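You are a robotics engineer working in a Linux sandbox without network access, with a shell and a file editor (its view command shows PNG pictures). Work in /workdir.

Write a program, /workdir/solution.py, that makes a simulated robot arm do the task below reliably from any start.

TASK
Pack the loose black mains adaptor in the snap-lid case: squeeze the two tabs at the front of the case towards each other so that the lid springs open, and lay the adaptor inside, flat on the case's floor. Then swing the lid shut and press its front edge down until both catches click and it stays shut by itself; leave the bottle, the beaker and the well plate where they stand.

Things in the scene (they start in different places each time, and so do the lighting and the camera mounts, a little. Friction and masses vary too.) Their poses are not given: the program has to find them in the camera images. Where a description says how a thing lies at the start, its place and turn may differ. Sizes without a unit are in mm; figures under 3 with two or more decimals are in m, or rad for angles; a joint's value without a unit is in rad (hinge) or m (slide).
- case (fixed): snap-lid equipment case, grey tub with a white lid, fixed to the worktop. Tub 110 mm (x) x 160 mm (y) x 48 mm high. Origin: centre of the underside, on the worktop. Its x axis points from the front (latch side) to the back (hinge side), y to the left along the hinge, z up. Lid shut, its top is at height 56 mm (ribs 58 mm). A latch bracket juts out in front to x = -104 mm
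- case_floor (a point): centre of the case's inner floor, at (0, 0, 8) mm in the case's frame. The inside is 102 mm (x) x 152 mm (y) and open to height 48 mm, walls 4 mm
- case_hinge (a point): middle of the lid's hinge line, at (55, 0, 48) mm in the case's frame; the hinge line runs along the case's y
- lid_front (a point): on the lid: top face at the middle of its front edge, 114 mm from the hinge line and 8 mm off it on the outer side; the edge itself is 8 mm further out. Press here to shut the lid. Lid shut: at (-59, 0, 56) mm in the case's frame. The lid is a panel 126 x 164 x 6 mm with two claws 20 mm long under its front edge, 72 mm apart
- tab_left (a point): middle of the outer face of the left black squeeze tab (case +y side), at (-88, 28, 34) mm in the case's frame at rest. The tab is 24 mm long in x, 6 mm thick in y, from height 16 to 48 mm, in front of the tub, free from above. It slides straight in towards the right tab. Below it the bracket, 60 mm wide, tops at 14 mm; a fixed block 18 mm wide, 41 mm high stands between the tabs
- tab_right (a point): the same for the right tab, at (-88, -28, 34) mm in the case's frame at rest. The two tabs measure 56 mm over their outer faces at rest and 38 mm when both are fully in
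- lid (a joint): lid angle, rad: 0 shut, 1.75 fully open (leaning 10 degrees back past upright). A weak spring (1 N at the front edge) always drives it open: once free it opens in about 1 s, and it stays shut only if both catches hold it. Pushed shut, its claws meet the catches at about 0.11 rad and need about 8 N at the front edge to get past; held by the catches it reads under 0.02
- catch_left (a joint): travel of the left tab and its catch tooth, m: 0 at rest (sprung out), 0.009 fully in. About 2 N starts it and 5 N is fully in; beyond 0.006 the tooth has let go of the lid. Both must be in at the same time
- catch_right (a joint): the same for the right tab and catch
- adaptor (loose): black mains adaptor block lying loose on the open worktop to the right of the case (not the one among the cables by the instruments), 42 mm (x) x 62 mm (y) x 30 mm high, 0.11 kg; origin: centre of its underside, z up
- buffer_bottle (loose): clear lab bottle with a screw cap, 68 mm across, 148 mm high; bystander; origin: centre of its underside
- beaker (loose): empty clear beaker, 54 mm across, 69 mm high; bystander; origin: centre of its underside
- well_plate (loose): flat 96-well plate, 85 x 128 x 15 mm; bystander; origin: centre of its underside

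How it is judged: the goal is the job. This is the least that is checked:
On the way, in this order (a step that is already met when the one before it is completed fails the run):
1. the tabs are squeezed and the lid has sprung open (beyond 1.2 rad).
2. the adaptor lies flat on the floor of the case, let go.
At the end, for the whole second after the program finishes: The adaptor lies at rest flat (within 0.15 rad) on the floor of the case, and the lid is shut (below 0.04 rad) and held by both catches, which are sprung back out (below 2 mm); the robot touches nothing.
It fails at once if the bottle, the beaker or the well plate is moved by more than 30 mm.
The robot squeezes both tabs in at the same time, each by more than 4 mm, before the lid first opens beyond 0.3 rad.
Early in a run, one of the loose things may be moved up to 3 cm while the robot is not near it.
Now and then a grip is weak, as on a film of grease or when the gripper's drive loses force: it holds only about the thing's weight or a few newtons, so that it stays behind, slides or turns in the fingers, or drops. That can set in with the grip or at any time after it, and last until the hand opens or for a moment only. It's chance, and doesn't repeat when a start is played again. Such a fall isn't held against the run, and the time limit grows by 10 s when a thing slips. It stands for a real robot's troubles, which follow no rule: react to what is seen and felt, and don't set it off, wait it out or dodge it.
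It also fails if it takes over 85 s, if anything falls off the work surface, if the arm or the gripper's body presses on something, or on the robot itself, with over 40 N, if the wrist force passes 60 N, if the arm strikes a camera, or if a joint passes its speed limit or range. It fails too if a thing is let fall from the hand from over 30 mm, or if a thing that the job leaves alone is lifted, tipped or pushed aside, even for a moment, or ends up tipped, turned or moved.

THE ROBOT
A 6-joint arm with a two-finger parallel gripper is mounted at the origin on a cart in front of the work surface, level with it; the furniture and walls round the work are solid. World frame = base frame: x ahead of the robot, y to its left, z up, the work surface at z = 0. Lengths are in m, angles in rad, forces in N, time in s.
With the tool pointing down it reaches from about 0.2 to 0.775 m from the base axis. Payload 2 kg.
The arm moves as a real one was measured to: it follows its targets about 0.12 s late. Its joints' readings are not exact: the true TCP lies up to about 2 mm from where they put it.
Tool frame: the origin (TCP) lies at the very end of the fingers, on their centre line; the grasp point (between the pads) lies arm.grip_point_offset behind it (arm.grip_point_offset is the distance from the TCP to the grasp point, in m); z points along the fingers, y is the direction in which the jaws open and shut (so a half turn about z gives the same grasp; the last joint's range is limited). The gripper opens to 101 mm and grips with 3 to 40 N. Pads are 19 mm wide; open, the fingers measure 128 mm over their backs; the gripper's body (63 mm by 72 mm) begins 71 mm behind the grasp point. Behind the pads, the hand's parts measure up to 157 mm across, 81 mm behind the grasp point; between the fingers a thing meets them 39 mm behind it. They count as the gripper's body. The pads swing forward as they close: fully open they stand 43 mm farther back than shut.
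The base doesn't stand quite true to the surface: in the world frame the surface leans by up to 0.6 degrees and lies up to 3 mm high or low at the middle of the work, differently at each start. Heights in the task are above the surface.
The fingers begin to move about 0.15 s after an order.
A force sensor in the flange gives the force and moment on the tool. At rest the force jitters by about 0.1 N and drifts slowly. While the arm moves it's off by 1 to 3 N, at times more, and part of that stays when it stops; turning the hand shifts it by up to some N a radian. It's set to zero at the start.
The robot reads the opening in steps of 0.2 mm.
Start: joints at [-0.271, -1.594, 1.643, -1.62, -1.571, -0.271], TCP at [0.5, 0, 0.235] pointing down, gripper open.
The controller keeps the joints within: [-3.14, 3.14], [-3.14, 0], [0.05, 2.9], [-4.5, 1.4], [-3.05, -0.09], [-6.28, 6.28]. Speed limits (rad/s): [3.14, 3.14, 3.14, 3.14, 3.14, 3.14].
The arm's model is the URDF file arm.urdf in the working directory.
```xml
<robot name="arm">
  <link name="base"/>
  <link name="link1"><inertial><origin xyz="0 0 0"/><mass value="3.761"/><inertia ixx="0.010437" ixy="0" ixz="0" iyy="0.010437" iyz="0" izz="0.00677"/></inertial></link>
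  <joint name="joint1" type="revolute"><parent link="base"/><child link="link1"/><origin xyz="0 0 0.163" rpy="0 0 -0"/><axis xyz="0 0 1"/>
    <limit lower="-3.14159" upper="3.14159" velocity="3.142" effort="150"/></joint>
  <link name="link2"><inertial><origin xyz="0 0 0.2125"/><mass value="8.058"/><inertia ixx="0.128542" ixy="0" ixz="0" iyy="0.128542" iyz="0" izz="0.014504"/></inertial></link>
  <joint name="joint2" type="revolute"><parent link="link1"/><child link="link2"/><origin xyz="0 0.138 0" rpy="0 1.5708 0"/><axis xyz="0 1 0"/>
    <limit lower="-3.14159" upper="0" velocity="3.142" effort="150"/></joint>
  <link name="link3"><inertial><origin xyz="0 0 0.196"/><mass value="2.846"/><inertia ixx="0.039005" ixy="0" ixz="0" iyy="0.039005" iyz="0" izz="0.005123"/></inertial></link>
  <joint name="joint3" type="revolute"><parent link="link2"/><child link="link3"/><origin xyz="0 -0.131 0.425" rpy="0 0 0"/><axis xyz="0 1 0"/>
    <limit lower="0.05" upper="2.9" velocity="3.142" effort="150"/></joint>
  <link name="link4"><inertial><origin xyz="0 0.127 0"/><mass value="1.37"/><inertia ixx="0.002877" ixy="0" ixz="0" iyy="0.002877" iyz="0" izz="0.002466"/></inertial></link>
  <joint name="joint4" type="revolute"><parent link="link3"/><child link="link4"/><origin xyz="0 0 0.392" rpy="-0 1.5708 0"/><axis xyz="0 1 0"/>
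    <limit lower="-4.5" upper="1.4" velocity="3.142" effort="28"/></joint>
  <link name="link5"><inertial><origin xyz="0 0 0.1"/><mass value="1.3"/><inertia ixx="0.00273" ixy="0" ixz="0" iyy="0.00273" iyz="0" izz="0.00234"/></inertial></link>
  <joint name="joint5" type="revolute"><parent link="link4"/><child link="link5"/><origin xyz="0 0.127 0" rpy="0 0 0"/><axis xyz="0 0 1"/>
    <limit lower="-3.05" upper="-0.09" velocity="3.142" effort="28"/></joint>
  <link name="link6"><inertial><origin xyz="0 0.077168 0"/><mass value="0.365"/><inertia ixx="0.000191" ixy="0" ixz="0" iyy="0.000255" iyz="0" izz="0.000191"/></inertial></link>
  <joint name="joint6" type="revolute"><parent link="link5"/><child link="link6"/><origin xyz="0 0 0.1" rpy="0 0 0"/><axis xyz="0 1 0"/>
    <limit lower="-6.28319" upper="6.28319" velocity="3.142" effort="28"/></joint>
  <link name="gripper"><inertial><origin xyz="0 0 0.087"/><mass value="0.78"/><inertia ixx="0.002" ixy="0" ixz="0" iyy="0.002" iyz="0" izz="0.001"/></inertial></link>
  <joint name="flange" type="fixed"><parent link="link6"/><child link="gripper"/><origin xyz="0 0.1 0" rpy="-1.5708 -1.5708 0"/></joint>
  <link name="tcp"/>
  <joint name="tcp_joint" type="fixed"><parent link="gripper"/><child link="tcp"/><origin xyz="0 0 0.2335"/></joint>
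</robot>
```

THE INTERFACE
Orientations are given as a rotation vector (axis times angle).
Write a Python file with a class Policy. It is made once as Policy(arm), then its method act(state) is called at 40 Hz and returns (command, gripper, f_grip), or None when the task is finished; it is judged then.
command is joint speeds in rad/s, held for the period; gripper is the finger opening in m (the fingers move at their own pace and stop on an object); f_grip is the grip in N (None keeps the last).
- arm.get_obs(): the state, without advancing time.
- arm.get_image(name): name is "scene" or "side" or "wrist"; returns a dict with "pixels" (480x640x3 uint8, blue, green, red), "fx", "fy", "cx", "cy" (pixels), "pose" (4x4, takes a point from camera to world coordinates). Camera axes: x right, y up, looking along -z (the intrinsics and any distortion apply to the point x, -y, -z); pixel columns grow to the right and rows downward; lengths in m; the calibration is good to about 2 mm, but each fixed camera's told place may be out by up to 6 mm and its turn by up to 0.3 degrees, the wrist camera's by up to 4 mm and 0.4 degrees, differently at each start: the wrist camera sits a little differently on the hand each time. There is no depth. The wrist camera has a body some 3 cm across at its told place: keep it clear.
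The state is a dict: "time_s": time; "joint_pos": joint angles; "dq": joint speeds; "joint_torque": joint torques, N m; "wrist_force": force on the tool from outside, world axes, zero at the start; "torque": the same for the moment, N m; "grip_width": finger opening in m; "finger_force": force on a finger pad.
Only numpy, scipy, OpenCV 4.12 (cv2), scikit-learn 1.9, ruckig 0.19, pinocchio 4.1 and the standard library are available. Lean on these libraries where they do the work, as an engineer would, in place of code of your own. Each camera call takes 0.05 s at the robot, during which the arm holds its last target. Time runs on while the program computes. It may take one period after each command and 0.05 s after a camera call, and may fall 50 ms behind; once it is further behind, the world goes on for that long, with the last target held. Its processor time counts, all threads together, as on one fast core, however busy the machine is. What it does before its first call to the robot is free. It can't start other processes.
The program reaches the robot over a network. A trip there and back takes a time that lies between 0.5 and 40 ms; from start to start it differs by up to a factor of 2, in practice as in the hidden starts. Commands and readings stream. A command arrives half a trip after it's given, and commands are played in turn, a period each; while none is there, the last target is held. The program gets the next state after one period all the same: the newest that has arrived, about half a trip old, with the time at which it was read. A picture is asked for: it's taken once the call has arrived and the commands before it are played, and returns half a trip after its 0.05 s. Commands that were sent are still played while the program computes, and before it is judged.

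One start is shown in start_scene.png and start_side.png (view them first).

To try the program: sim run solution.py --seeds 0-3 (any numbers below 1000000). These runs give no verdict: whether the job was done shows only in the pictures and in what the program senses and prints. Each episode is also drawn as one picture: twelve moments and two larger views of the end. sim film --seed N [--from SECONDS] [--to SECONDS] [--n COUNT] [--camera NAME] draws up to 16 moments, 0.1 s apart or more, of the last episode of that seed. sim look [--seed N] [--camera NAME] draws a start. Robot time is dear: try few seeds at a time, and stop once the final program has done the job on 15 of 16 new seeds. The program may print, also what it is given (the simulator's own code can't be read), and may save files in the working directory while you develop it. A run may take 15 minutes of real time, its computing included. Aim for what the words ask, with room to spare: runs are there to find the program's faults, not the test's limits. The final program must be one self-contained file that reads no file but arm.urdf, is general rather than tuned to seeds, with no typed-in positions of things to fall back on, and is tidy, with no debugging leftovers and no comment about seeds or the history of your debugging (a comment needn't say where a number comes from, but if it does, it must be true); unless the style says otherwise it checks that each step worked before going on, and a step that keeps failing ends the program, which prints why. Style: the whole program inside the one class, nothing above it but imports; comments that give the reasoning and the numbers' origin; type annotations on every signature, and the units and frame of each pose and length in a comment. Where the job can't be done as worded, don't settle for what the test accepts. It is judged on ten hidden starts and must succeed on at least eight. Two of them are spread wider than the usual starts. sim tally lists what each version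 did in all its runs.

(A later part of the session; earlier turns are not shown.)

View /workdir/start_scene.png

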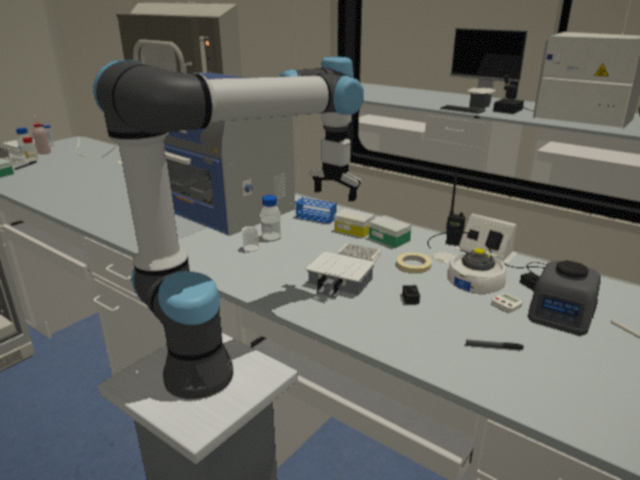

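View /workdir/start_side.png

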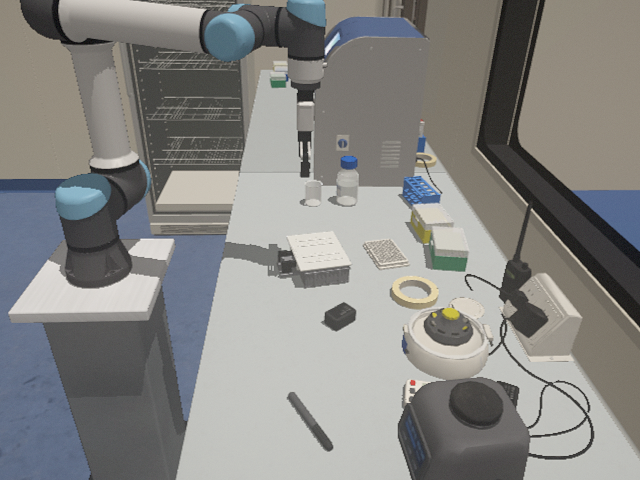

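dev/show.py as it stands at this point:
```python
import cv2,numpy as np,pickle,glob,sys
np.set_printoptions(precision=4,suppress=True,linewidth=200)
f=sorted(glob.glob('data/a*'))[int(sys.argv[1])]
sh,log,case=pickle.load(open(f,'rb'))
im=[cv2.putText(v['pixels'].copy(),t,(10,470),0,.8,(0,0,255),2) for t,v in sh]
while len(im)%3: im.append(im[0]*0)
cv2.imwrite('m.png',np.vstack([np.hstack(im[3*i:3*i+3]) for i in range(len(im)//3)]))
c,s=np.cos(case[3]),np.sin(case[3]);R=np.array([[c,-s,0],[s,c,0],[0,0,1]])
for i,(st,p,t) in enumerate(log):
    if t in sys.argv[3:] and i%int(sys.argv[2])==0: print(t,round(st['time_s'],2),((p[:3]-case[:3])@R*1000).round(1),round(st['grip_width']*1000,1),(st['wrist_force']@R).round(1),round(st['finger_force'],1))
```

```bash
cd /workdir; cat > solution.py <<'E'
import itertools
from collections import deque
from collections.abc import Generator, Iterator
from typing import Any

import cv2
import numpy as np
import pinocchio as pin
import ruckig
from scipy.optimize import least_squares
from scipy.spatial.transform import Rotation


class Policy:
    """Opens the snap-lid case, lays the adaptor in it and shuts it again.

    The job is one generator, `run`, which `act` advances once per control period. Its steps
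    move the target `self.pose`, and `act` turns that into joint speeds.

    Lengths are in m, angles in rad, forces in N and times in s throughout.
      pose:  (x, y, z, yaw, pitch) of the TCP in the world frame. At yaw 0 the wrist camera is
             on the +x side of the hand; pitch 0 points the fingers down, and a positive pitch
             swings them towards the camera's side.
      frame: (x, y, z, yaw) of a level object in the world frame.
      view:  a picture with its calibration, as `arm.get_image` returns it.
    """

    DT = 0.025  # control period
    ATTEMPTS = 4  # per step

    # The case, in its own frame, from the task's description.
    HINGE = np.array([0.055, 0.0, 0.048])
    LID = ((-0.067, -0.082, 0.050), (0.059, 0.082, 0.056))  # opposite corners, lid shut
    OPEN_LID = ((0.035, -0.082, 0.048), (0.087, 0.082, 0.172))  # box round it and its claws
    TUB = ((-0.055, -0.080, 0.0), (0.055, 0.080, 0.048))
    LATCH = ((-0.104, -0.040, 0.0), (-0.055, 0.040, 0.048))  # bracket, tabs and catches
    FLOOR = 0.008  # height of the inner floor
    TABS_IN = 0.038  # width over the tabs, both fully in

    ADAPTOR = (0.042, 0.062, 0.030)  # size in its own frame, lying flat

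    # The hand.
    WIDE = 0.101  # full opening
    PAD = 0.019  # width of a pad
    FINGER_ROW = 290  # in the wrist picture the open fingers begin just below this row
    # Hand's yaw in the case's frame for all work on the case: the camera is on the latch side,
    # clear of the lid. Turning the negative way leaves the last joint the most range.
    FACING = -np.pi
    TRAVEL = 0.21  # TCP height for crossing the bench: 40 mm over the open lid
    # Viewpoints (poses) for searching the bench: its middle, then its right and left parts.
    SURVEYS = ((0.50, 0.02, 0.42, 0.0, 0.25), (0.50, -0.18, 0.38, 0.0, 0.25),
               (0.56, 0.18, 0.38, 0.0, 0.25))

    def __init__(self, arm: Any) -> None:
        cv2.setNumThreads(1)  # processor time is counted over all threads
        self.arm = arm
        self.model = pin.buildModelFromUrdf("arm.urdf")
        self.data = self.model.createData()
        self.tcp = self.model.getFrameId("tcp")
        self.state: dict[str, Any] = {}
        self.joints = np.zeros(6)  # joint targets sent so far
        self.pose = np.zeros(5)
        # The arm follows 0.12 s late, so it really is at about the oldest of these targets.
        self.trail: deque[np.ndarray] = deque(maxlen=6)
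        self.opening = self.WIDE
        self.grip = 15.0
        self.case = np.zeros(4)  # frame
        self.mount = np.zeros(6)  # wrist camera's error in its own frame: shift, rotation vector
        self.script = self.run()

    def act(self, state: dict[str, Any]) -> tuple[np.ndarray, float, float] | None:
        if not self.state:
            self.joints = np.array(state["joint_pos"])
            tcp = self.forward(self.joints)
            yaw = np.arctan2(tcp.rotation[1, 0], tcp.rotation[0, 0])
            self.pose = np.r_[tcp.translation, yaw, 0.0]
        self.state = state
        try:
            next(self.script)
            speeds = (self.inverse(self.pose) - self.joints) / self.DT
        except StopIteration:
            return None
        except RuntimeError as reason:
            print(f"Giving up: {reason}")
            return None
        speeds /= max(1.0, np.abs(speeds).max() / 2.6)  # the joints' limit is 3.14 rad/s
        self.joints = self.joints + speeds * self.DT
        self.trail.append(self.pose.copy())
        return speeds, self.opening, self.grip

    # ---------------------------------------------------------------- the job

    def run(self) -> Iterator[None]:
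        survey = yield from self.find_case()
        yield from self.open_lid()
        yield from self.pack_adaptor(survey)
        yield from self.shut_lid()
        print("Done: the adaptor is in the case and the lid stays shut.")

    def find_case(self) -> Generator[None, None, dict]:
        """Sets the case's frame and the camera's error; returns the survey view it came from."""
        for viewpoint in self.SURVEYS:
            yield from self.travel(np.array(viewpoint))
            survey = yield from self.look()
            score, self.case = self.search_case(survey)
            if score < 0.5:
                continue
            # Two close views half a turn apart: the camera's error shifts the case opposite
            # ways in them, so the fit can tell the two apart. In both the camera is over the
            # lid, which hides the tub and leaves a clean outline.
            yield from self.travel(self.at_case(-0.040, 0.02, 0.16, yaw=0.0))
            first = yield from self.look()
            yield from self.travel(self.at_case(0.030, -0.02, 0.17))
            second = yield from self.look()
            case, mount, support = self.fit_case([first, second])
            if support > 0.6:
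                self.case, self.mount = case, mount
                return self.remount(survey, mount)
        raise RuntimeError("the case was not found")

    def open_lid(self) -> Iterator[None]:
        # Leaning 0.2 rad away from the case keeps the hand 14 mm outside the lid's swing. The
        # pads then cross the middle of the tabs and end about 8 mm above the bracket.
        above = self.at_case(-0.100, 0.0, 0.090, pitch=-0.2)
        astride = self.at_case(-0.087, 0.0, 0.020, pitch=-0.2)
        for attempt in range(self.ATTEMPTS):
            self.opening = 0.072  # 8 mm to spare beside each tab
            yield from self.travel(above)
            yield from self.wait(0.15)
            if (yield from self.move(astride, speed=0.06, force=8.0)):
                yield from self.squeeze_tabs(12.0 + 4.0 * attempt)  # a tab is fully in at 5 N
            yield from self.travel(above)
            view = yield from self.look_at_case()
            if self.lid_is_open(view):
                return
            print("The lid did not open.")
            yield from self.travel(self.at_case(-0.100, 0.0, self.TRAVEL))
        raise RuntimeError("the lid does not open")

    def squeeze_tabs(self, grip: float) -> Iterator[None]:
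        """Squeezes both tabs in for long enough that the lid gets away, then lets go."""
        yield from self.wait(0.3)
        rest = self.force()
        across = self.tool_rotation(self.pose)[:, 1]
        self.opening, self.grip = self.TABS_IN, grip
        held = 0.0
        for _ in range(round(2.5 / self.DT)):
            # Within 2 mm of fully in, each tab has travelled 7 mm or more; 6 mm frees the lid.
            if self.state["grip_width"] < self.TABS_IN + 0.002:
                held += self.DT
                if held > 0.6:
                    break
            else:
                # Off centre, one tab meets its stop first and pushes the hand aside: give way.
                push = (self.force() - rest) @ across
                self.pose[:3] += across * np.clip(0.0005 * push, -0.004, 0.004) * self.DT
            yield
        yield from self.set_opening(0.072)

    def pack_adaptor(self, survey: dict) -> Iterator[None]:
        guess = self.search_adaptor(survey)
        for _ in range(self.ATTEMPTS):
            adaptor = yield from self.find_adaptor(guess)
            guess = None
            if not (yield from self.pick_adaptor(adaptor)):
                print("The adaptor did not come up with the hand.")
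                guess = adaptor
                continue
            yield from self.lay_adaptor()
            view = yield from self.look_at_case()
            if self.adaptor_is_packed(view):
                return
            print("The adaptor is not flat on the case's floor.")
        raise RuntimeError("the adaptor could not be laid in the case")

    def find_adaptor(self, guess: np.ndarray | None) -> Generator[None, None, np.ndarray]:
        """The adaptor's frame from a fresh close view, near the guess (a frame) if there is one."""
        self.opening = self.WIDE
        for viewpoint in (None, *self.SURVEYS):
            if viewpoint is not None:
                yield from self.travel(np.array(viewpoint))
                guess = self.search_adaptor((yield from self.look()))
            if guess is None:
                continue
            yield from self.travel(np.r_[guess[:2], self.TRAVEL, self.grasp_yaw(guess), 0.0])
            view = yield from self.look()
            score, adaptor = self.match_adaptor(view, guess[:3], (0.05, 0.05))
            if score > 0.8:
                return adaptor
        raise RuntimeError("the adaptor is not to be seen lying flat on the bench")

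    def pick_adaptor(self, adaptor: np.ndarray) -> Generator[None, None, bool]:
        """Grips the adaptor (a frame) across its width and lifts it; tells whether it came."""
        # At the adaptor's width the fingertips stand 5 mm behind the TCP, so they end 10 mm
        # over the bench. The pads' middle is above the centre of mass: it hangs level.
        grasp = np.r_[adaptor[:2], adaptor[2] + 0.005, self.grasp_yaw(adaptor), 0.0]
        self.opening, self.grip = self.ADAPTOR[0] + 0.018, 30.0
        yield from self.travel(self.raised(grasp, self.TRAVEL))
        yield from self.travel(self.raised(grasp, 0.050))
        yield from self.wait(0.15)
        if (yield from self.move(grasp, speed=0.06, force=8.0)):
            yield from self.wait(0.1)
            yield from self.set_opening(0.030)
            if self.holding():
                yield from self.travel(self.raised(grasp, self.carry_height()), speed=0.15)
                yield from self.wait(0.2)
                if self.holding():
                    return True
        yield from self.set_opening(self.ADAPTOR[0] + 0.018)
        yield from self.travel(self.raised(self.pose, self.TRAVEL))
        return False

    def lay_adaptor(self) -> Iterator[None]:
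        """Carries the adaptor over the wall, lowers it until it touches, and withdraws."""
        over = self.at_case(-0.004, 0.0, 0.0)
        over[2] = self.carry_height()
        x, y, _ = self.to_frame(self.case, self.pose[:3])
        if x > 0.0:
            # From beside the lid, come forward first, with the hand's half width (79 mm) to spare.
            corner = self.at_case(-0.004, min(y, -0.18), 0.0)
            yield from self.travel(self.raised(corner, over[2]), speed=0.25)
        yield from self.travel(over, speed=0.25)
        yield from self.wait(0.2)
        if self.holding():
            # It should touch with the TCP 5 mm over the floor, or earlier if it has slid.
            floor = self.case[2] + self.FLOOR
            if (yield from self.move(self.raised(over, floor + 0.022), speed=0.05, force=6.0)):
                yield from self.move(self.raised(over, floor - 0.001), speed=0.015, force=4.0)
            if self.pose[2] > floor + 0.035:
                raise RuntimeError("the adaptor is caught above the case's floor")
            yield from self.wait(0.2)
        yield from self.set_opening(self.ADAPTOR[0] + 0.018)
        yield from self.travel(self.raised(self.pose, self.TRAVEL))

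    def shut_lid(self) -> Iterator[None]:
        for attempt in range(self.ATTEMPTS):
            # The shut fingers go down 12 mm behind the open lid's edge, then follow it round.
            arc = [self.lid_pose(angle) for angle in np.linspace(1.95, 0.2, 36)]
            yield from self.set_opening(0.0)
            yield from self.travel(self.raised(arc[0], self.TRAVEL))
            yield from self.wait(0.15)
            if (yield from self.move(arc[0], speed=0.1, force=8.0)):
                if (yield from self.move(*arc[1:], speed=0.11, force=10.0)):
                    yield from self.press_lid(15.0 + 4.0 * attempt)
            yield from self.travel(self.raised(self.pose, self.TRAVEL))
            view = yield from self.look_at_case()  # an unlatched lid has sprung up by now
            if self.lid_is_shut(view):
                return
            print("The lid did not stay shut.")
        raise RuntimeError("the lid does not stay shut")

    def press_lid(self, force: float) -> Iterator[None]:
        """Presses the lid past the catches until it bears on the tub with the given force."""
        yield from self.wait(0.3)
        rest = self.force()
        # The claws alone took 12 N in trials, so the force only counts as the tub's once the
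        # fingertips are down at the height of the shut lid's ribs.
        shut = self.case[2] + 0.058
        for angle in np.arange(0.2, -0.1, -0.1 * self.DT):  # 12 mm/s at the edge
            self.pose = self.lid_pose(angle)
            yield
            push = (self.force() - rest)[2]
            if push > 30.0 or (push > force and self.pose[2] < shut):
                break
        yield from self.wait(0.4)  # the catches spring out

    # ---------------------------------------------------------------- poses

    def at_case(self, x: float, y: float, z: float, yaw: float = FACING,
                pitch: float = 0.0) -> np.ndarray:
        """The pose whose place and yaw are given in the case's frame."""
        return np.r_[self.to_world(self.case, np.array([x, y, z])), self.case[3] + yaw, pitch]

    @staticmethod
    def raised(pose: np.ndarray, z: float) -> np.ndarray:
        """The same pose at world height z."""
        return np.r_[pose[:2], z, pose[3:]]

    def carry_height(self) -> float:
        """World height of the TCP at which the adaptor's underside clears the wall by 22 mm."""
        return self.case[2] + self.TUB[1][2] + 0.022 + 0.005

    def lid_pose(self, angle: float) -> np.ndarray:
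        """The pose in which the shut fingers' front corner holds the lid at the given angle."""
        # The corner starts 18 mm inside the lid's edge (122 mm from the hinge), for a safe
        # catch, and ends with the tips over the pressing point. The lid's top is 8 mm off the
        # hinge line. Leaning out at the start adds 40 mm to the arm's reach.
        radius = np.interp(angle, (0.2, 1.3), (0.118, 0.104))
        x = self.HINGE[0] - radius * np.cos(angle) + 0.008 * np.sin(angle) + self.PAD / 2
        z = self.HINGE[2] + radius * np.sin(angle) + 0.008 * np.cos(angle)
        return self.at_case(x, 0.0, z, pitch=np.interp(angle, (0.6, 1.6), (0.0, -0.12)))

    def grasp_yaw(self, adaptor: np.ndarray) -> float:
        """Of the two world yaws that grip the adaptor (a frame) across its width, the one
        nearer to the yaw for laying it down, unless that brings the camera near the lid."""
        final = self.case[3] + self.FACING
        yaw = final + (adaptor[3] - final + np.pi) % np.pi - np.pi / 2
        # The camera is 87 mm out from the fingers, 20 mm aside and 172 mm up.
        camera = self.to_world(np.r_[adaptor[:3], yaw], np.array([0.087, -0.020, 0.172]))
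        return yaw if self.distance(self.OPEN_LID, camera) > 0.05 else yaw + np.pi

    def distance(self, box: tuple, point: np.ndarray) -> float:
        """Distance from a point (world frame) to a box (opposite corners, case's frame)."""
        local = self.to_frame(self.case, point)
        return float(np.linalg.norm(local - np.clip(local, *box)))

    @staticmethod
    def to_world(frame: np.ndarray, points: np.ndarray) -> np.ndarray:
        """Takes points from the given frame to the world frame."""
        return points @ Rotation.from_euler("z", frame[3]).as_matrix().T + frame[:3]

    @staticmethod
    def to_frame(frame: np.ndarray, points: np.ndarray) -> np.ndarray:
        """Takes points from the world frame to the given frame."""
        return (points - frame[:3]) @ Rotation.from_euler("z", frame[3]).as_matrix()

    @staticmethod
    def corners(box: tuple) -> np.ndarray:
        """The eight corners of a box that is given by two opposite ones, in the same frame."""
        return np.array(list(itertools.product(*zip(*box))))

    # ---------------------------------------------------------------- motion

    def forward(self, joints: np.ndarray) -> pin.SE3:
        """The tool frame in the world frame."""
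        pin.framesForwardKinematics(self.model, self.data, joints)
        return self.data.oMf[self.tcp].copy()

    def inverse(self, pose: np.ndarray) -> np.ndarray:
        """Joint angles for a pose near the present one, by Newton steps."""
        goal = pin.SE3(self.tool_rotation(pose), pose[:3].copy())
        joints = self.joints.copy()
        for _ in range(4):
            error = pin.log6(self.forward(joints).actInv(goal)).vector
            jacobian = pin.computeFrameJacobian(self.model, self.data, joints, self.tcp)
            joints += np.linalg.solve(jacobian, error)
        room = np.minimum(joints - self.model.lowerPositionLimit,
                          self.model.upperPositionLimit - joints)
        if room.min() < 0.05:
            raise RuntimeError(f"the pose {pose.round(3)} is out of reach")
        return joints

    @staticmethod
    def tool_rotation(pose: np.ndarray) -> np.ndarray:
        """The tool frame's axes in the world frame, as columns."""
        return Rotation.from_euler("ZYX", [pose[3], -pose[4], np.pi]).as_matrix()

    def force(self) -> np.ndarray:
        """Force on the tool, world axes. Its zero wanders, so only changes are used."""
        return np.array(self.state["wrist_force"])

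    def holding(self) -> bool:
        """Whether the fingers are stopped at the adaptor's width."""
        return abs(self.state["grip_width"] - self.ADAPTOR[0]) < 0.005

    def wait(self, seconds: float) -> Iterator[None]:
        for _ in range(round(seconds / self.DT)):
            yield

    def set_opening(self, opening: float) -> Iterator[None]:
        """Orders an opening and waits until the fingers have stopped, there or on something."""
        self.opening = opening
        yield from self.wait(0.2)  # they start 0.15 s after the order
        widths: deque[float] = deque(maxlen=6)
        for _ in range(round(2.0 / self.DT)):
            widths.append(self.state["grip_width"])
            if len(widths) == widths.maxlen and np.ptp(widths) < 0.0005:
                return
            yield

    def move(self, *poses: np.ndarray, speed: float, force: float) -> Generator[None, None, bool]:
        """Runs through the poses in straight lines at up to `speed` (m/s). Stops and returns
        False if the wrist force changes by more than `force` on the way."""
        path = np.array([self.pose, *poses])
        # A radian counts as 0.18 m, which keeps the wrist under 2 rad/s at full speed.
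        steps = np.linalg.norm(np.diff(path, axis=0) * [1, 1, 1, 0.18, 0.18], axis=1)
        along = np.r_[0.0, np.cumsum(steps + 1e-9)]
        limits = ruckig.InputParameter(1)
        limits.target_position = [along[-1]]
        limits.max_velocity, limits.max_acceleration, limits.max_jerk = [speed], [1.0], [8.0]
        profile = ruckig.Trajectory(1)
        ruckig.Ruckig(1).calculate(limits, profile)
        rest = self.force()
        changes = deque([np.zeros(3)] * 3, maxlen=3)  # averaged against the jitter of moving
        for time in np.arange(self.DT, profile.duration + self.DT, self.DT):
            done = profile.at_time(min(time, profile.duration))[0][0]
            self.pose = np.array([np.interp(done, along, column) for column in path.T])
            yield
            changes.append(self.force() - rest)
            if np.linalg.norm(np.mean(changes, axis=0)) > force:
                self.pose = self.trail[0].copy()
                yield from self.wait(0.2)
                return False
        return True

    def travel(self, pose: np.ndarray, speed: float = 0.35) -> Iterator[None]:
        """A move through free space, where any real contact is a fault."""
        if not (yield from self.move(pose, speed=speed, force=25.0)):
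            raise RuntimeError("the hand met something in its way")

    # ---------------------------------------------------------------- vision

    def look(self) -> Generator[None, None, dict]:
        """A wrist view with the arm at rest, corrected for the camera's error."""
        yield from self.wait(0.35)
        return self.remount(self.arm.get_image("wrist"), self.mount)

    def look_at_case(self) -> Generator[None, None, dict]:
        """A view of the whole case from over its front, with the fingers out of the way."""
        self.opening = self.WIDE
        yield from self.travel(self.raised(self.pose, self.TRAVEL))
        yield from self.travel(self.at_case(0.035, -0.02, 0.22))
        yield from self.set_opening(self.WIDE)
        return (yield from self.look())

    @staticmethod
    def remount(view: dict, mount: np.ndarray) -> dict:
        """The view with its camera shifted and turned in its own frame."""
        change = pin.SE3(pin.exp3(mount[3:]), mount[:3]).homogeneous
        return {**view, "pose": view["pose"] @ change}

    @staticmethod
    def project(view: dict, points: np.ndarray) -> np.ndarray:
        """Pixels (column, row) of points in the world frame."""
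        x, y, z = ((points - view["pose"][:3, 3]) @ view["pose"][:3, :3]).T
        return np.stack([view["cx"] - view["fx"] * x / z, view["cy"] + view["fy"] * y / z], -1)

    @staticmethod
    def unproject(view: dict, pixel: np.ndarray, z: float) -> np.ndarray:
        """The point (world frame) at height z that a pixel (column, row) shows."""
        ray = view["pose"][:3, :3] @ [(pixel[0] - view["cx"]) / view["fx"],
                                      (view["cy"] - pixel[1]) / view["fy"], -1.0]
        return view["pose"][:3, 3] + ray * (z - view["pose"][2, 3]) / ray[2]

    def search_case(self, view: dict) -> tuple[float, np.ndarray]:
        """Searches a view for a bright rectangle the size of the lid with a dark latch in front.
        Returns a score from 0 to 1 and the case's frame, good to a few mm."""
        cell, cells = 0.0025, 320  # a map of 0.8 m square, level with the lid
        (front, _, _), (back, side, top) = self.LID
        image = cv2.GaussianBlur(view["pixels"].astype(np.float32), (0, 0), 1.0)
        image[self.FINGER_ROW:] = np.nan
        middle = self.unproject(view, np.array([view["cx"], self.FINGER_ROW / 2]), top)
        square = np.float32([[0, 0], [cells, 0], [cells, cells], [0, cells]])

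        def mean(layer: np.ndarray, x: float, y: float, length: float, width: float) -> np.ndarray:
            """For each cell, the layer's mean over a rectangle that is centred (x, y) from it."""
            size = (2 * int(length / cell / 2) + 1, 2 * int(width / cell / 2) + 1)
            return np.roll(cv2.blur(layer, size), (-round(y / cell), -round(x / cell)), (0, 1))

        best = (0.0, np.zeros(4))
        for yaw in np.arange(-0.92, 0.93, 0.04):  # the latch faces the robot, more or less
            grid = np.r_[middle, yaw]
            pixels = self.project(view, self.to_world(grid, np.c_[(square - cells / 2) * cell,
                                                                 np.zeros(4)]))
            warp = cv2.getPerspectiveTransform(square, pixels.astype(np.float32))
            plan = cv2.warpPerspective(image, warp, (cells, cells), borderValue=(np.nan,) * 3,
                                       flags=cv2.INTER_LINEAR | cv2.WARP_INVERSE_MAP)
            # The lid can be only a few grey levels brighter than the bench, in one colour. So
            # a step of 10 levels counts in full, and a hard shadow can't outweigh it.
            score = np.zeros((cells, cells), np.float32)
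            for axis, sign in itertools.product((0, 1), (1, -1)):
                step = cv2.split(np.roll(plan, sign, axis) - np.roll(plan, -sign, axis))
                edge = np.nan_to_num(np.clip((np.maximum.reduce(step) - 2) / 8, 0, 1))
                if axis == 0:
                    score += mean(edge, (front + back) / 2, sign * side, 0.115, 0.0)
                else:
                    score += mean(edge, back if sign > 0 else front, 0.0, 0.0, 0.150)
            grey = np.nan_to_num(plan[..., 1], nan=128.0) + 1
            latch = mean(grey, -0.085, 0.0, 0.016, 0.050) / mean(grey, 0.0, 0.0, 0.110, 0.150)
            score = (score + np.clip(2 - 2 * latch, 0, 1)) / 5
            _, peak, _, cell_xy = cv2.minMaxLoc(score)
            if peak > best[0]:
                origin = np.r_[(np.array(cell_xy) - cells / 2) * cell, -top]
                best = (peak, np.r_[self.to_world(grid, origin), yaw])
        return best

    def trace_lid(self, view: dict, case: np.ndarray, reach: int) -> tuple[np.ndarray, ...]:
        """Looks for the shut lid's outline up to `reach` pixels from where the frame `case` puts
        it. Returns points on the outline (case's frame), the outline's normals in the picture,
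        the pixels where the edge is, and whether there is one."""
        corners = self.corners(self.LID)
        pixels = self.project(view, self.to_world(case, corners))
        hull = cv2.convexHull(pixels.astype(np.float32), returnPoints=False).ravel()
        points, normals = [], []
        for a, b in zip(hull, np.roll(hull, -1)):
            dx, dy = pixels[b] - pixels[a]
            length = np.hypot(dx, dy)
            for share in np.linspace(0.08, 0.92, int(length / 6)):
                points.append(corners[a] + share * (corners[b] - corners[a]))
                normals.append(np.array([dy, -dx]) / length)  # outwards
        points, normals = np.array(points), np.array(normals)
        expected = self.project(view, self.to_world(case, points))
        offsets = np.arange(-reach - 1, reach + 1.25, 0.5)
        probes = (expected[:, None] + offsets[:, None] * normals[:, None]).astype(np.float32)
        image = cv2.GaussianBlur(view["pixels"].astype(np.float32), (0, 0), 0.8)
        profiles = cv2.remap(image, probes, None, cv2.INTER_LINEAR, borderMode=cv2.BORDER_REPLICATE)
        fall = (profiles[:, :-4] - profiles[:, 4:]).max(axis=2)  # over 2 pixels, best colour
        peak = fall.argmax(axis=1)
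        found = (fall.max(axis=1) > 4) & (peak > 0) & (peak < fall.shape[1] - 1)
        return points, normals, expected + offsets[peak + 2, None] * normals, found

    def fit_case(self, views: list[dict]) -> tuple[np.ndarray, np.ndarray, float]:
        """Fits the case's frame and the camera's error to the shut lid's outline in the views.
        Returns both, and the share of the outline that was found."""
        fit = np.r_[self.case, np.zeros(6)]

        def misfit(x: np.ndarray, traces: list) -> np.ndarray:
            # The stated tolerances act as priors: bench height, camera's place, camera's turn.
            terms = [x[2:3] / 0.003, x[4:7] / 0.003, x[7:] / 0.005]
            for view, (points, normals, edges, found) in zip(views, traces):
                pixels = self.project(self.remount(view, x[4:]), self.to_world(x[:4], points))
                terms.append(((pixels - edges) * normals).sum(axis=1)[found])
            return np.concatenate(terms)

        for reach in (14, 6, 3):
            traces = [self.trace_lid(self.remount(view, fit[4:]), fit[:4], reach) for view in views]
            fit = least_squares(misfit, fit, args=(traces,), loss="soft_l1", f_scale=0.7,
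                                x_scale=0.003).x
        return fit[:4], fit[4:], min(found.mean() for *_, found in traces)

    def lid_is_shut(self, view: dict) -> bool:
        """Whether the lid's outline is back where it was, its front edge included."""
        points, _, _, found = self.trace_lid(view, self.case, 3)
        front = np.isclose(points[:, 0], self.LID[0][0])
        return found.mean() > 0.6 and found[front].mean() > 0.5

    def lid_is_open(self, view: dict) -> bool:
        """Whether the inside of the tub's dark back wall shows. From where `look_at_case` puts
        the camera, the white lid hides it at any angle under 1.25 rad."""
        wall = np.linspace((0.051, -0.07, 0.028), (0.051, 0.07, 0.028), 40)
        columns, rows = self.project(view, self.to_world(self.case, wall)).round().astype(int).T
        grey = cv2.cvtColor(view["pixels"], cv2.COLOR_BGR2GRAY)
        bench = np.median(grey[:self.FINGER_ROW])
        return np.median(grey[rows, columns]) < 0.55 * bench and not self.lid_is_shut(view)

    def search_adaptor(self, view: dict) -> np.ndarray | None:
        """The frame of the dark spot on the bench that looks most like the adaptor, if any does."""
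        grey = cv2.cvtColor(view["pixels"][:self.FINGER_ROW], cv2.COLOR_BGR2GRAY)
        blurred = cv2.GaussianBlur(grey.astype(np.float32), (0, 0), 7.0)
        spots = (blurred == cv2.erode(blurred, np.ones((31, 31)))) & (blurred < 0.6 * np.median(grey))
        best, adaptor = 0.75, None
        for row, column in sorted(np.argwhere(spots), key=lambda spot: blurred[tuple(spot)])[:10]:
            point = self.unproject(view, np.array([column, row]), self.ADAPTOR[2] / 2)
            on_case = min(self.distance(self.TUB, point), self.distance(self.LATCH, point)) < 0.01
            if on_case or np.hypot(*point[:2]) > 0.775:  # the arm's reach
                continue
            score, frame = self.match_adaptor(view, np.r_[point[:2], self.case[2]], (0.025, 0.025))
            if score > best:
                best, adaptor = score, frame
        return adaptor

    def match_adaptor(self, view: dict, near: np.ndarray,
                      reach: tuple[float, float]) -> tuple[float, np.ndarray]:
        """Correlates the adaptor's silhouette with the view, within `reach` (along the picture's
        rows and columns) of the point `near` (world frame), which also gives the height it lies
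        at. Returns the correlation and the adaptor's frame."""
        length, width, height = self.ADAPTOR
        corners = self.corners(((-length / 2, -width / 2, 0.0), (length / 2, width / 2, height)))
        scale = view["fx"] / np.linalg.norm(view["pose"][:3, 3] - near)  # pixels per m
        centre = self.project(view, near + [0.0, 0.0, height / 2])
        half = int(0.06 * scale)
        slack = (np.array(reach) * scale).astype(int)
        # Opening removes the white print; the logarithm makes the contrast the same in shadow.
        grey = cv2.cvtColor(view["pixels"], cv2.COLOR_BGR2GRAY)
        grey = cv2.morphologyEx(grey, cv2.MORPH_OPEN, np.ones((5, 5)))
        patch = cv2.getRectSubPix(np.log(grey.astype(np.float32) + 20),
                                  tuple((2 * (half + slack) + 1).tolist()), tuple(centre.tolist()))
        margin = cv2.getStructuringElement(cv2.MORPH_ELLIPSE, (2 * int(0.007 * scale) + 1,) * 2)
        best = (-1.0, np.zeros(4))
        for yaw in np.radians(np.arange(0, 180, 4)):
            outline = self.project(view, self.to_world(np.r_[near, yaw], corners)) - centre + half
            shape = np.zeros((2 * half + 1,) * 2, np.float32)
            cv2.fillConvexPoly(shape, cv2.convexHull(outline.round().astype(np.int32)), 1.0)
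            scores = cv2.matchTemplate(patch, 1 - shape, cv2.TM_CCOEFF_NORMED,
                                       mask=cv2.dilate(shape, margin))
            _, peak, _, shift = cv2.minMaxLoc(np.where(np.abs(scores) <= 1, scores, 0))
            if peak > best[0]:
                middle = self.unproject(view, centre + shift - slack, near[2] + height / 2)
                best = (peak, np.r_[middle[:2], near[2], yaw])
        return best

    def adaptor_is_packed(self, view: dict) -> bool:
        """Whether the adaptor's silhouette is that of the block lying flat on the case's floor."""
        floor = self.to_world(self.case, np.array([0.0, 0.0, self.FLOOR]))
        score, _ = self.match_adaptor(view, floor, (0.055, 0.030))
        return score > 0.8
E
sed -i 's/yaw = final + (adaptor\[3\] - final + np.pi) % np.pi - np.pi \/ 2/yaw = final + (adaptor[3] - final + np.pi \/ 2) % np.pi - np.pi \/ 2/' solution.py
python3 - <<'E'
s=open('/workdir/solution.py').read()
# the jaws close along tool y, so the hand's yaw is the adaptor's yaw plus a quarter turn
s=s.replace("(adaptor[3] - final + np.pi / 2) % np.pi - np.pi / 2","(adaptor[3] - final) % np.pi - np.pi / 2")
s=s.replace("        final = self.case[3] + self.FACING\n","        final = self.case[3] + self.FACING\n        # The jaws shut along the tool's y, a quarter turn from the adaptor's x.\n")
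open('/workdir/solution.py','w').write(s)
E
cat > dev/hook.py <<'E'

import pickle,time as _t
Base=Policy
class Policy(Base):
    def __init__(s,arm):
        super().__init__(arm); s.log=[]; s.shots=[]; s.ev=[]
        np.set_printoptions(precision=4,suppress=True,linewidth=200)
    def tag(s):
        g=s.script; n=[]
        while g is not None and hasattr(g,'gi_code'): n.append(g.gi_code.co_name); g=g.gi_yieldfrom
        n=[k for k in n if k not in('move','travel','wait','look','set_opening','look_at_case')]
        return n[-1] if n else ''
    def act(s,st):
        r=super().act(st); s.log.append((dict(st),s.pose.copy(),s.tag() if r else ''))
        if r is None:
            f=f'data/a{int(_t.time()*1000)}.pkl'; pickle.dump((s.shots,s.log,s.case),open(f,'wb')); print(f)
        return r
    def look(s):
        v=yield from super().look(); s.shots.append((s.log[-1][2],v)); return v
    def search_case(s,v):
        r=super().search_case(v); print('search',r); return r
    def fit_case(s,v):
        r=super().fit_case(v); print('fit',r); return r
    def match_adaptor(s,*a,**k):
        r=super().match_adaptor(*a,**k)
        if r[0]>0.6: print(' match',round(s.state['time_s'],1),round(r[0],3),*r[1:])
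        return r
    def move(s,*a,**k):
        r=yield from super().move(*a,**k)
        if not r: print(' contact',s.log[-1][2],round(s.state['time_s'],2),s.to_frame(s.case,s.pose[:3])*1000)
        return r
    def press_lid(s,f):
        yield from super().press_lid(f); print(' pressed',s.to_frame(s.case,s.pose[:3])*1000,s.force())
E
cat > dev/go.sh <<'E'
cat solution.py dev/hook.py $2 > dev/run.py; sim run dev/run.py --seeds $1
E
sh dev/go.sh 1-2;  python3 dev/show.py -1 4 pick_adaptor lay_adaptor | tail -75
```

View /workdir/m.png

```text
seed 1: ran (41.03 s, 0.5 s of it while the program computed)
  peaks (forces smoothed over 0.04 s; joint_speed as a share of its limit): {'wrist_N': 21.42, 'joint_speed': 0.6}
  printed:
    search (0.9901639819145203, array([0.5746, 0.2324, 0.    , 0.28  ]))
    fit (array([ 0.5767,  0.2294, -0.0014,  0.27  ]), array([ 0.0026,  0.0012,  0.0031,  0.0001, -0.0021, -0.0005]), np.float64(0.9194630872483222))
     match 13.4 0.869 [ 0.4739 -0.3436 -0.0014  0.8378]
     match 16.2 0.878 [ 0.4978 -0.3526 -0.0014  0.7679]
     contact lay_adaptor 26.07 [-4.     -0.     12.6495]
     match 29.1 0.859 [0.5736 0.2286 0.0066 1.885 ]
     pressed [-53.7333  -0.      50.9793] [-16.4853   5.3625  20.2176]
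    Done: the adaptor is in the case and the lid stays shut.
    data/a1799217806674.pkl
seed 2: ran (38.64 s, 0.79 s of it while the program computed)
  peaks (forces smoothed over 0.04 s; joint_speed as a share of its limit): {'wrist_N': 20.48, 'joint_speed': 0.6}
  printed:
    search (0.9793623089790344, array([ 0.5769, -0.0295,  0.    , -0.24  ]))
    fit (array([ 0.5808, -0.0297, -0.0012, -0.2495]), array([-0.0006,  0.0042,  0.0047, -0.0076,  0.0013,  0.0004]), np.float64(0.94))
     match 13.2 0.834 [ 0.4512 -0.1518 -0.0012  2.4435]
     match 13.2 0.667 [ 0.679   0.3201 -0.0012  2.7925]
     match 13.2 0.701 [ 0.4851  0.4741 -0.0012  0.    ]
     match 15.3 0.849 [ 0.4681 -0.1433 -0.0012  2.5133]
     contact lay_adaptor 23.6 [-4.     -0.     14.5245]
     match 26.6 0.827 [ 0.5798 -0.0303  0.0068  1.3265]
     pressed [-53.7524  -0.      50.0925] [-11.8278   4.1782  18.711 ]
    Done: the adaptor is in the case and the lid stays shut.
    data/a1799217792151.pkl
seed 1 drawn, picture: /workdir/pics/film_4_1.png
seed 2 drawn, picture: /workdir/pics/film_4_2.png
2 run
pick_adaptor 20.27 [-231.3 -539.9   75. ] 41.6 [ 0.7 10.6 -1.1] 28.7
pick_adaptor 20.38 [-231.3 -539.9   75. ] 41.6 [ 0.3  9.9 -1.6] 28.7
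lay_adaptor 20.48 [-231.1 -539.4   75. ] 41.6 [ 0.6 10.4 -2. ] 28.7
lay_adaptor 20.57 [-228.8 -533.8   75. ] 41.6 [ 0.   9.4 -1.8] 28.7
lay_adaptor 20.68 [-222.8 -519.6   75. ] 41.6 [-0.5  8.9 -0.8] 28.7
lay_adaptor 20.77 [-214.  -498.9   75. ] 41.6 [-0.   9.3 -1.3] 28.7
lay_adaptor 20.88 [-204.8 -477.    75. ] 41.6 [-2.6  8.  -1.6] 28.7
lay_adaptor 20.98 [-195.6 -455.1   75. ] 41.6 [-0.4 10.  -1.2] 28.7
lay_adaptor 21.07 [-186.4 -433.2   75. ] 41.6 [-1.9  9.6 -0.6] 28.7
lay_adaptor 21.18 [-177.2 -411.3   75. ] 41.6 [-1.2 10.4 -2.9] 28.7
lay_adaptor 21.27 [-168.  -389.4   75. ] 41.6 [-0.3 10.8 -2.2] 28.6
lay_adaptor 21.38 [-158.8 -367.6   75. ] 41.6 [-2.3  8.9 -1.6] 28.6
lay_adaptor 21.48 [-149.6 -345.7   75. ] 41.6 [-0.9 10.2 -1.9] 28.6
lay_adaptor 21.57 [-140.3 -323.8   75. ] 41.6 [-3.4  9.8 -1. ] 28.6
lay_adaptor 21.68 [-131.1 -301.9   75. ] 41.6 [-1.4 10.6 -1. ] 28.6
lay_adaptor 21.77 [-121.9 -280.    75. ] 41.6 [-1.5  9.8 -1.1] 28.6
lay_adaptor 21.88 [-112.7 -258.2   75. ] 41.6 [-2.5  8.9 -0.6] 28.6
lay_adaptor 21.98 [-103.5 -236.3   75. ] 41.6 [-3.6  9.3 -1.8] 28.6
lay_adaptor 22.07 [ -94.3 -214.4   75. ] 41.6 [-1.7 10.  -1. ] 28.6
lay_adaptor 22.18 [ -85.1 -192.5   75. ] 41.6 [-2.7 11.3 -2.2] 28.6
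lay_adaptor 22.27 [ -75.8 -170.6   75. ] 41.6 [-1.7  9.4 -0.7] 28.6
lay_adaptor 22.38 [ -66.6 -148.7   75. ] 41.6 [-4.1  9.  -1.2] 28.6
lay_adaptor 22.48 [ -57.4 -126.9   75. ] 41.6 [-2.8  9.6 -0.6] 28.6
lay_adaptor 22.57 [ -48.2 -105.    75. ] 41.6 [-2.3 10.9 -0.7] 28.6
lay_adaptor 22.68 [-39.  -83.1  75. ] 41.6 [-3.4  8.6 -0.5] 28.6
lay_adaptor 22.77 [-29.8 -61.2  75. ] 41.6 [-3.4  9.5  0.1] 28.6
lay_adaptor 22.88 [-20.6 -39.3  75. ] 41.6 [-4.4  9.8 -0.7] 28.6
lay_adaptor 22.98 [-12.  -18.9  75. ] 41.6 [-3.8  9.3  0.1] 28.6
lay_adaptor 23.07 [-6.3 -5.4 75. ] 41.6 [-4.5 11.1 -1.9] 28.6
lay_adaptor 23.18 [-4.1 -0.4 75. ] 41.6 [-3.5  9.9 -1.3] 28.6
lay_adaptor 23.27 [-4. -0. 75.] 41.6 [-5.2 10.3 -1. ] 28.6
lay_adaptor 23.38 [-4. -0. 75.] 41.6 [-5.4  9.1 -1. ] 28.6
lay_adaptor 23.48 [-4. -0. 75.] 41.6 [-5.2  9.2 -1.4] 28.6
lay_adaptor 23.57 [-4.  -0.  72.7] 41.6 [-5.   9.2 -0.9] 28.6
lay_adaptor 23.68 [-4.  -0.  67.7] 41.6 [-5.4  9.1 -0.4] 28.6
lay_adaptor 23.77 [-4.  -0.  62.7] 41.6 [-5.1  9.2 -0.6] 28.6
lay_adaptor 23.88 [-4.  -0.  57.7] 41.6 [-5.   9.9 -0.8] 28.6
lay_adaptor 23.98 [-4.  -0.  52.7] 41.6 [-4.2 10.  -0.7] 28.6
lay_adaptor 24.07 [-4.  -0.  47.7] 41.6 [-5.4  9.6 -1. ] 28.6
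lay_adaptor 24.18 [-4.  -0.  42.7] 41.6 [-5.2  9.7  0.4] 28.6
lay_adaptor 24.27 [-4.  -0.  37.7] 41.6 [-4.7  9.2  0. ] 28.6
lay_adaptor 24.38 [-4.  -0.  32.7] 41.6 [-4.9  9.5 -1. ] 28.6
lay_adaptor 24.48 [-4. -0. 30.] 41.6 [-4.8  9.2 -1.5] 28.6
lay_adaptor 24.57 [-4.  -0.  29.8] 41.6 [-5.2  9.3 -1.5] 28.6
lay_adaptor 24.68 [-4.  -0.  28.4] 41.6 [-4.8  9.7 -1.2] 28.6
lay_adaptor 24.77 [-4.  -0.  26.9] 41.6 [-4.4  9.4 -1. ] 28.6
lay_adaptor 24.88 [-4.  -0.  25.4] 41.6 [-5.2  9.3 -0.8] 28.6
lay_adaptor 24.98 [-4.  -0.  23.9] 41.6 [-4.9  9.2 -1.6] 28.6
lay_adaptor 25.07 [-4.  -0.  22.4] 41.6 [-4.7  9.4 -0.6] 28.6
lay_adaptor 25.18 [-4.  -0.  20.9] 41.6 [-4.4  9.6 -0.5] 28.6
lay_adaptor 25.27 [-4.  -0.  19.4] 41.6 [-4.8  9.6 -0.5] 28.6
lay_adaptor 25.38 [-4.  -0.  17.9] 41.6 [-5.3  9.9 -1.3] 28.6
lay_adaptor 25.48 [-4.  -0.  16.4] 41.6 [-4.8  9.7 -0.9] 28.6
lay_adaptor 25.57 [-4.  -0.  14.9] 41.6 [-5.2  9.6 -0.9] 28.6
lay_adaptor 25.68 [-4.  -0.  13.4] 41.6 [-4.8  9.3 -1.3] 28.6
lay_adaptor 25.77 [-4.  -0.  11.9] 41.6 [-5.   9.8 -0.8] 28.6
lay_adaptor 25.88 [-4.  -0.  12.6] 41.6 [-6.4  9.8  9. ] 29.6
lay_adaptor 25.98 [-4.  -0.  12.6] 41.6 [-4.4  9.9  1. ] 28.8
lay_adaptor 26.07 [-4.  -0.  12.6] 41.6 [-4.6  9.3 -0.2] 28.7
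lay_adaptor 26.18 [-4.  -0.  12.6] 41.6 [-4.9  9.5 -0.5] 28.7
lay_adaptor 26.27 [-4.  -0.  12.6] 41.6 [-4.7  9.5 -0.3] 28.7
lay_adaptor 26.38 [-4.  -0.  12.6] 41.6 [-4.8  9.4 -0.6] 28.7
lay_adaptor 26.48 [-4.  -0.  12.6] 46.6 [-5.   9.8  0.2] 0.0
lay_adaptor 26.57 [-4.  -0.  12.6] 59.0 [-5.2  9.3  0.3] 0.0
lay_adaptor 26.68 [-4.  -0.  12.6] 60.0 [-5.1  9.4  0.3] 0.0
lay_adaptor 26.77 [-4.  -0.  13.2] 60.0 [-5.3  9.4 -0.1] 0.0
lay_adaptor 26.88 [-4.  -0.  19.6] 60.0 [-5.5  9.8 -0.1] 0.0
lay_adaptor 26.98 [-4.  -0.  35.9] 60.0 [-5.5 10.  -0.6] 0.0
lay_adaptor 27.07 [-4.  -0.  62.1] 60.0 [-5.  10.2 -1.3] 0.0
lay_adaptor 27.18 [-4.  -0.  95.8] 60.0 [-4.8 10.3 -1.4] 0.0
lay_adaptor 27.27 [ -4.   -0.  130.8] 60.0 [-4.1  9.6  0.2] 0.0
lay_adaptor 27.38 [ -4.   -0.  164.1] 60.0 [-5.6 10.1  0.8] 0.0
lay_adaptor 27.48 [ -4.   -0.  189.7] 60.0 [-5.8 10.2 -0.2] 0.0
lay_adaptor 27.57 [ -4.   -0.  205.2] 60.0 [-4.5  9.8  1.2] 0.0
lay_adaptor 27.68 [ -4.  -0. 211.] 60.0 [-4.4  8.4  1.7] 0.0
```

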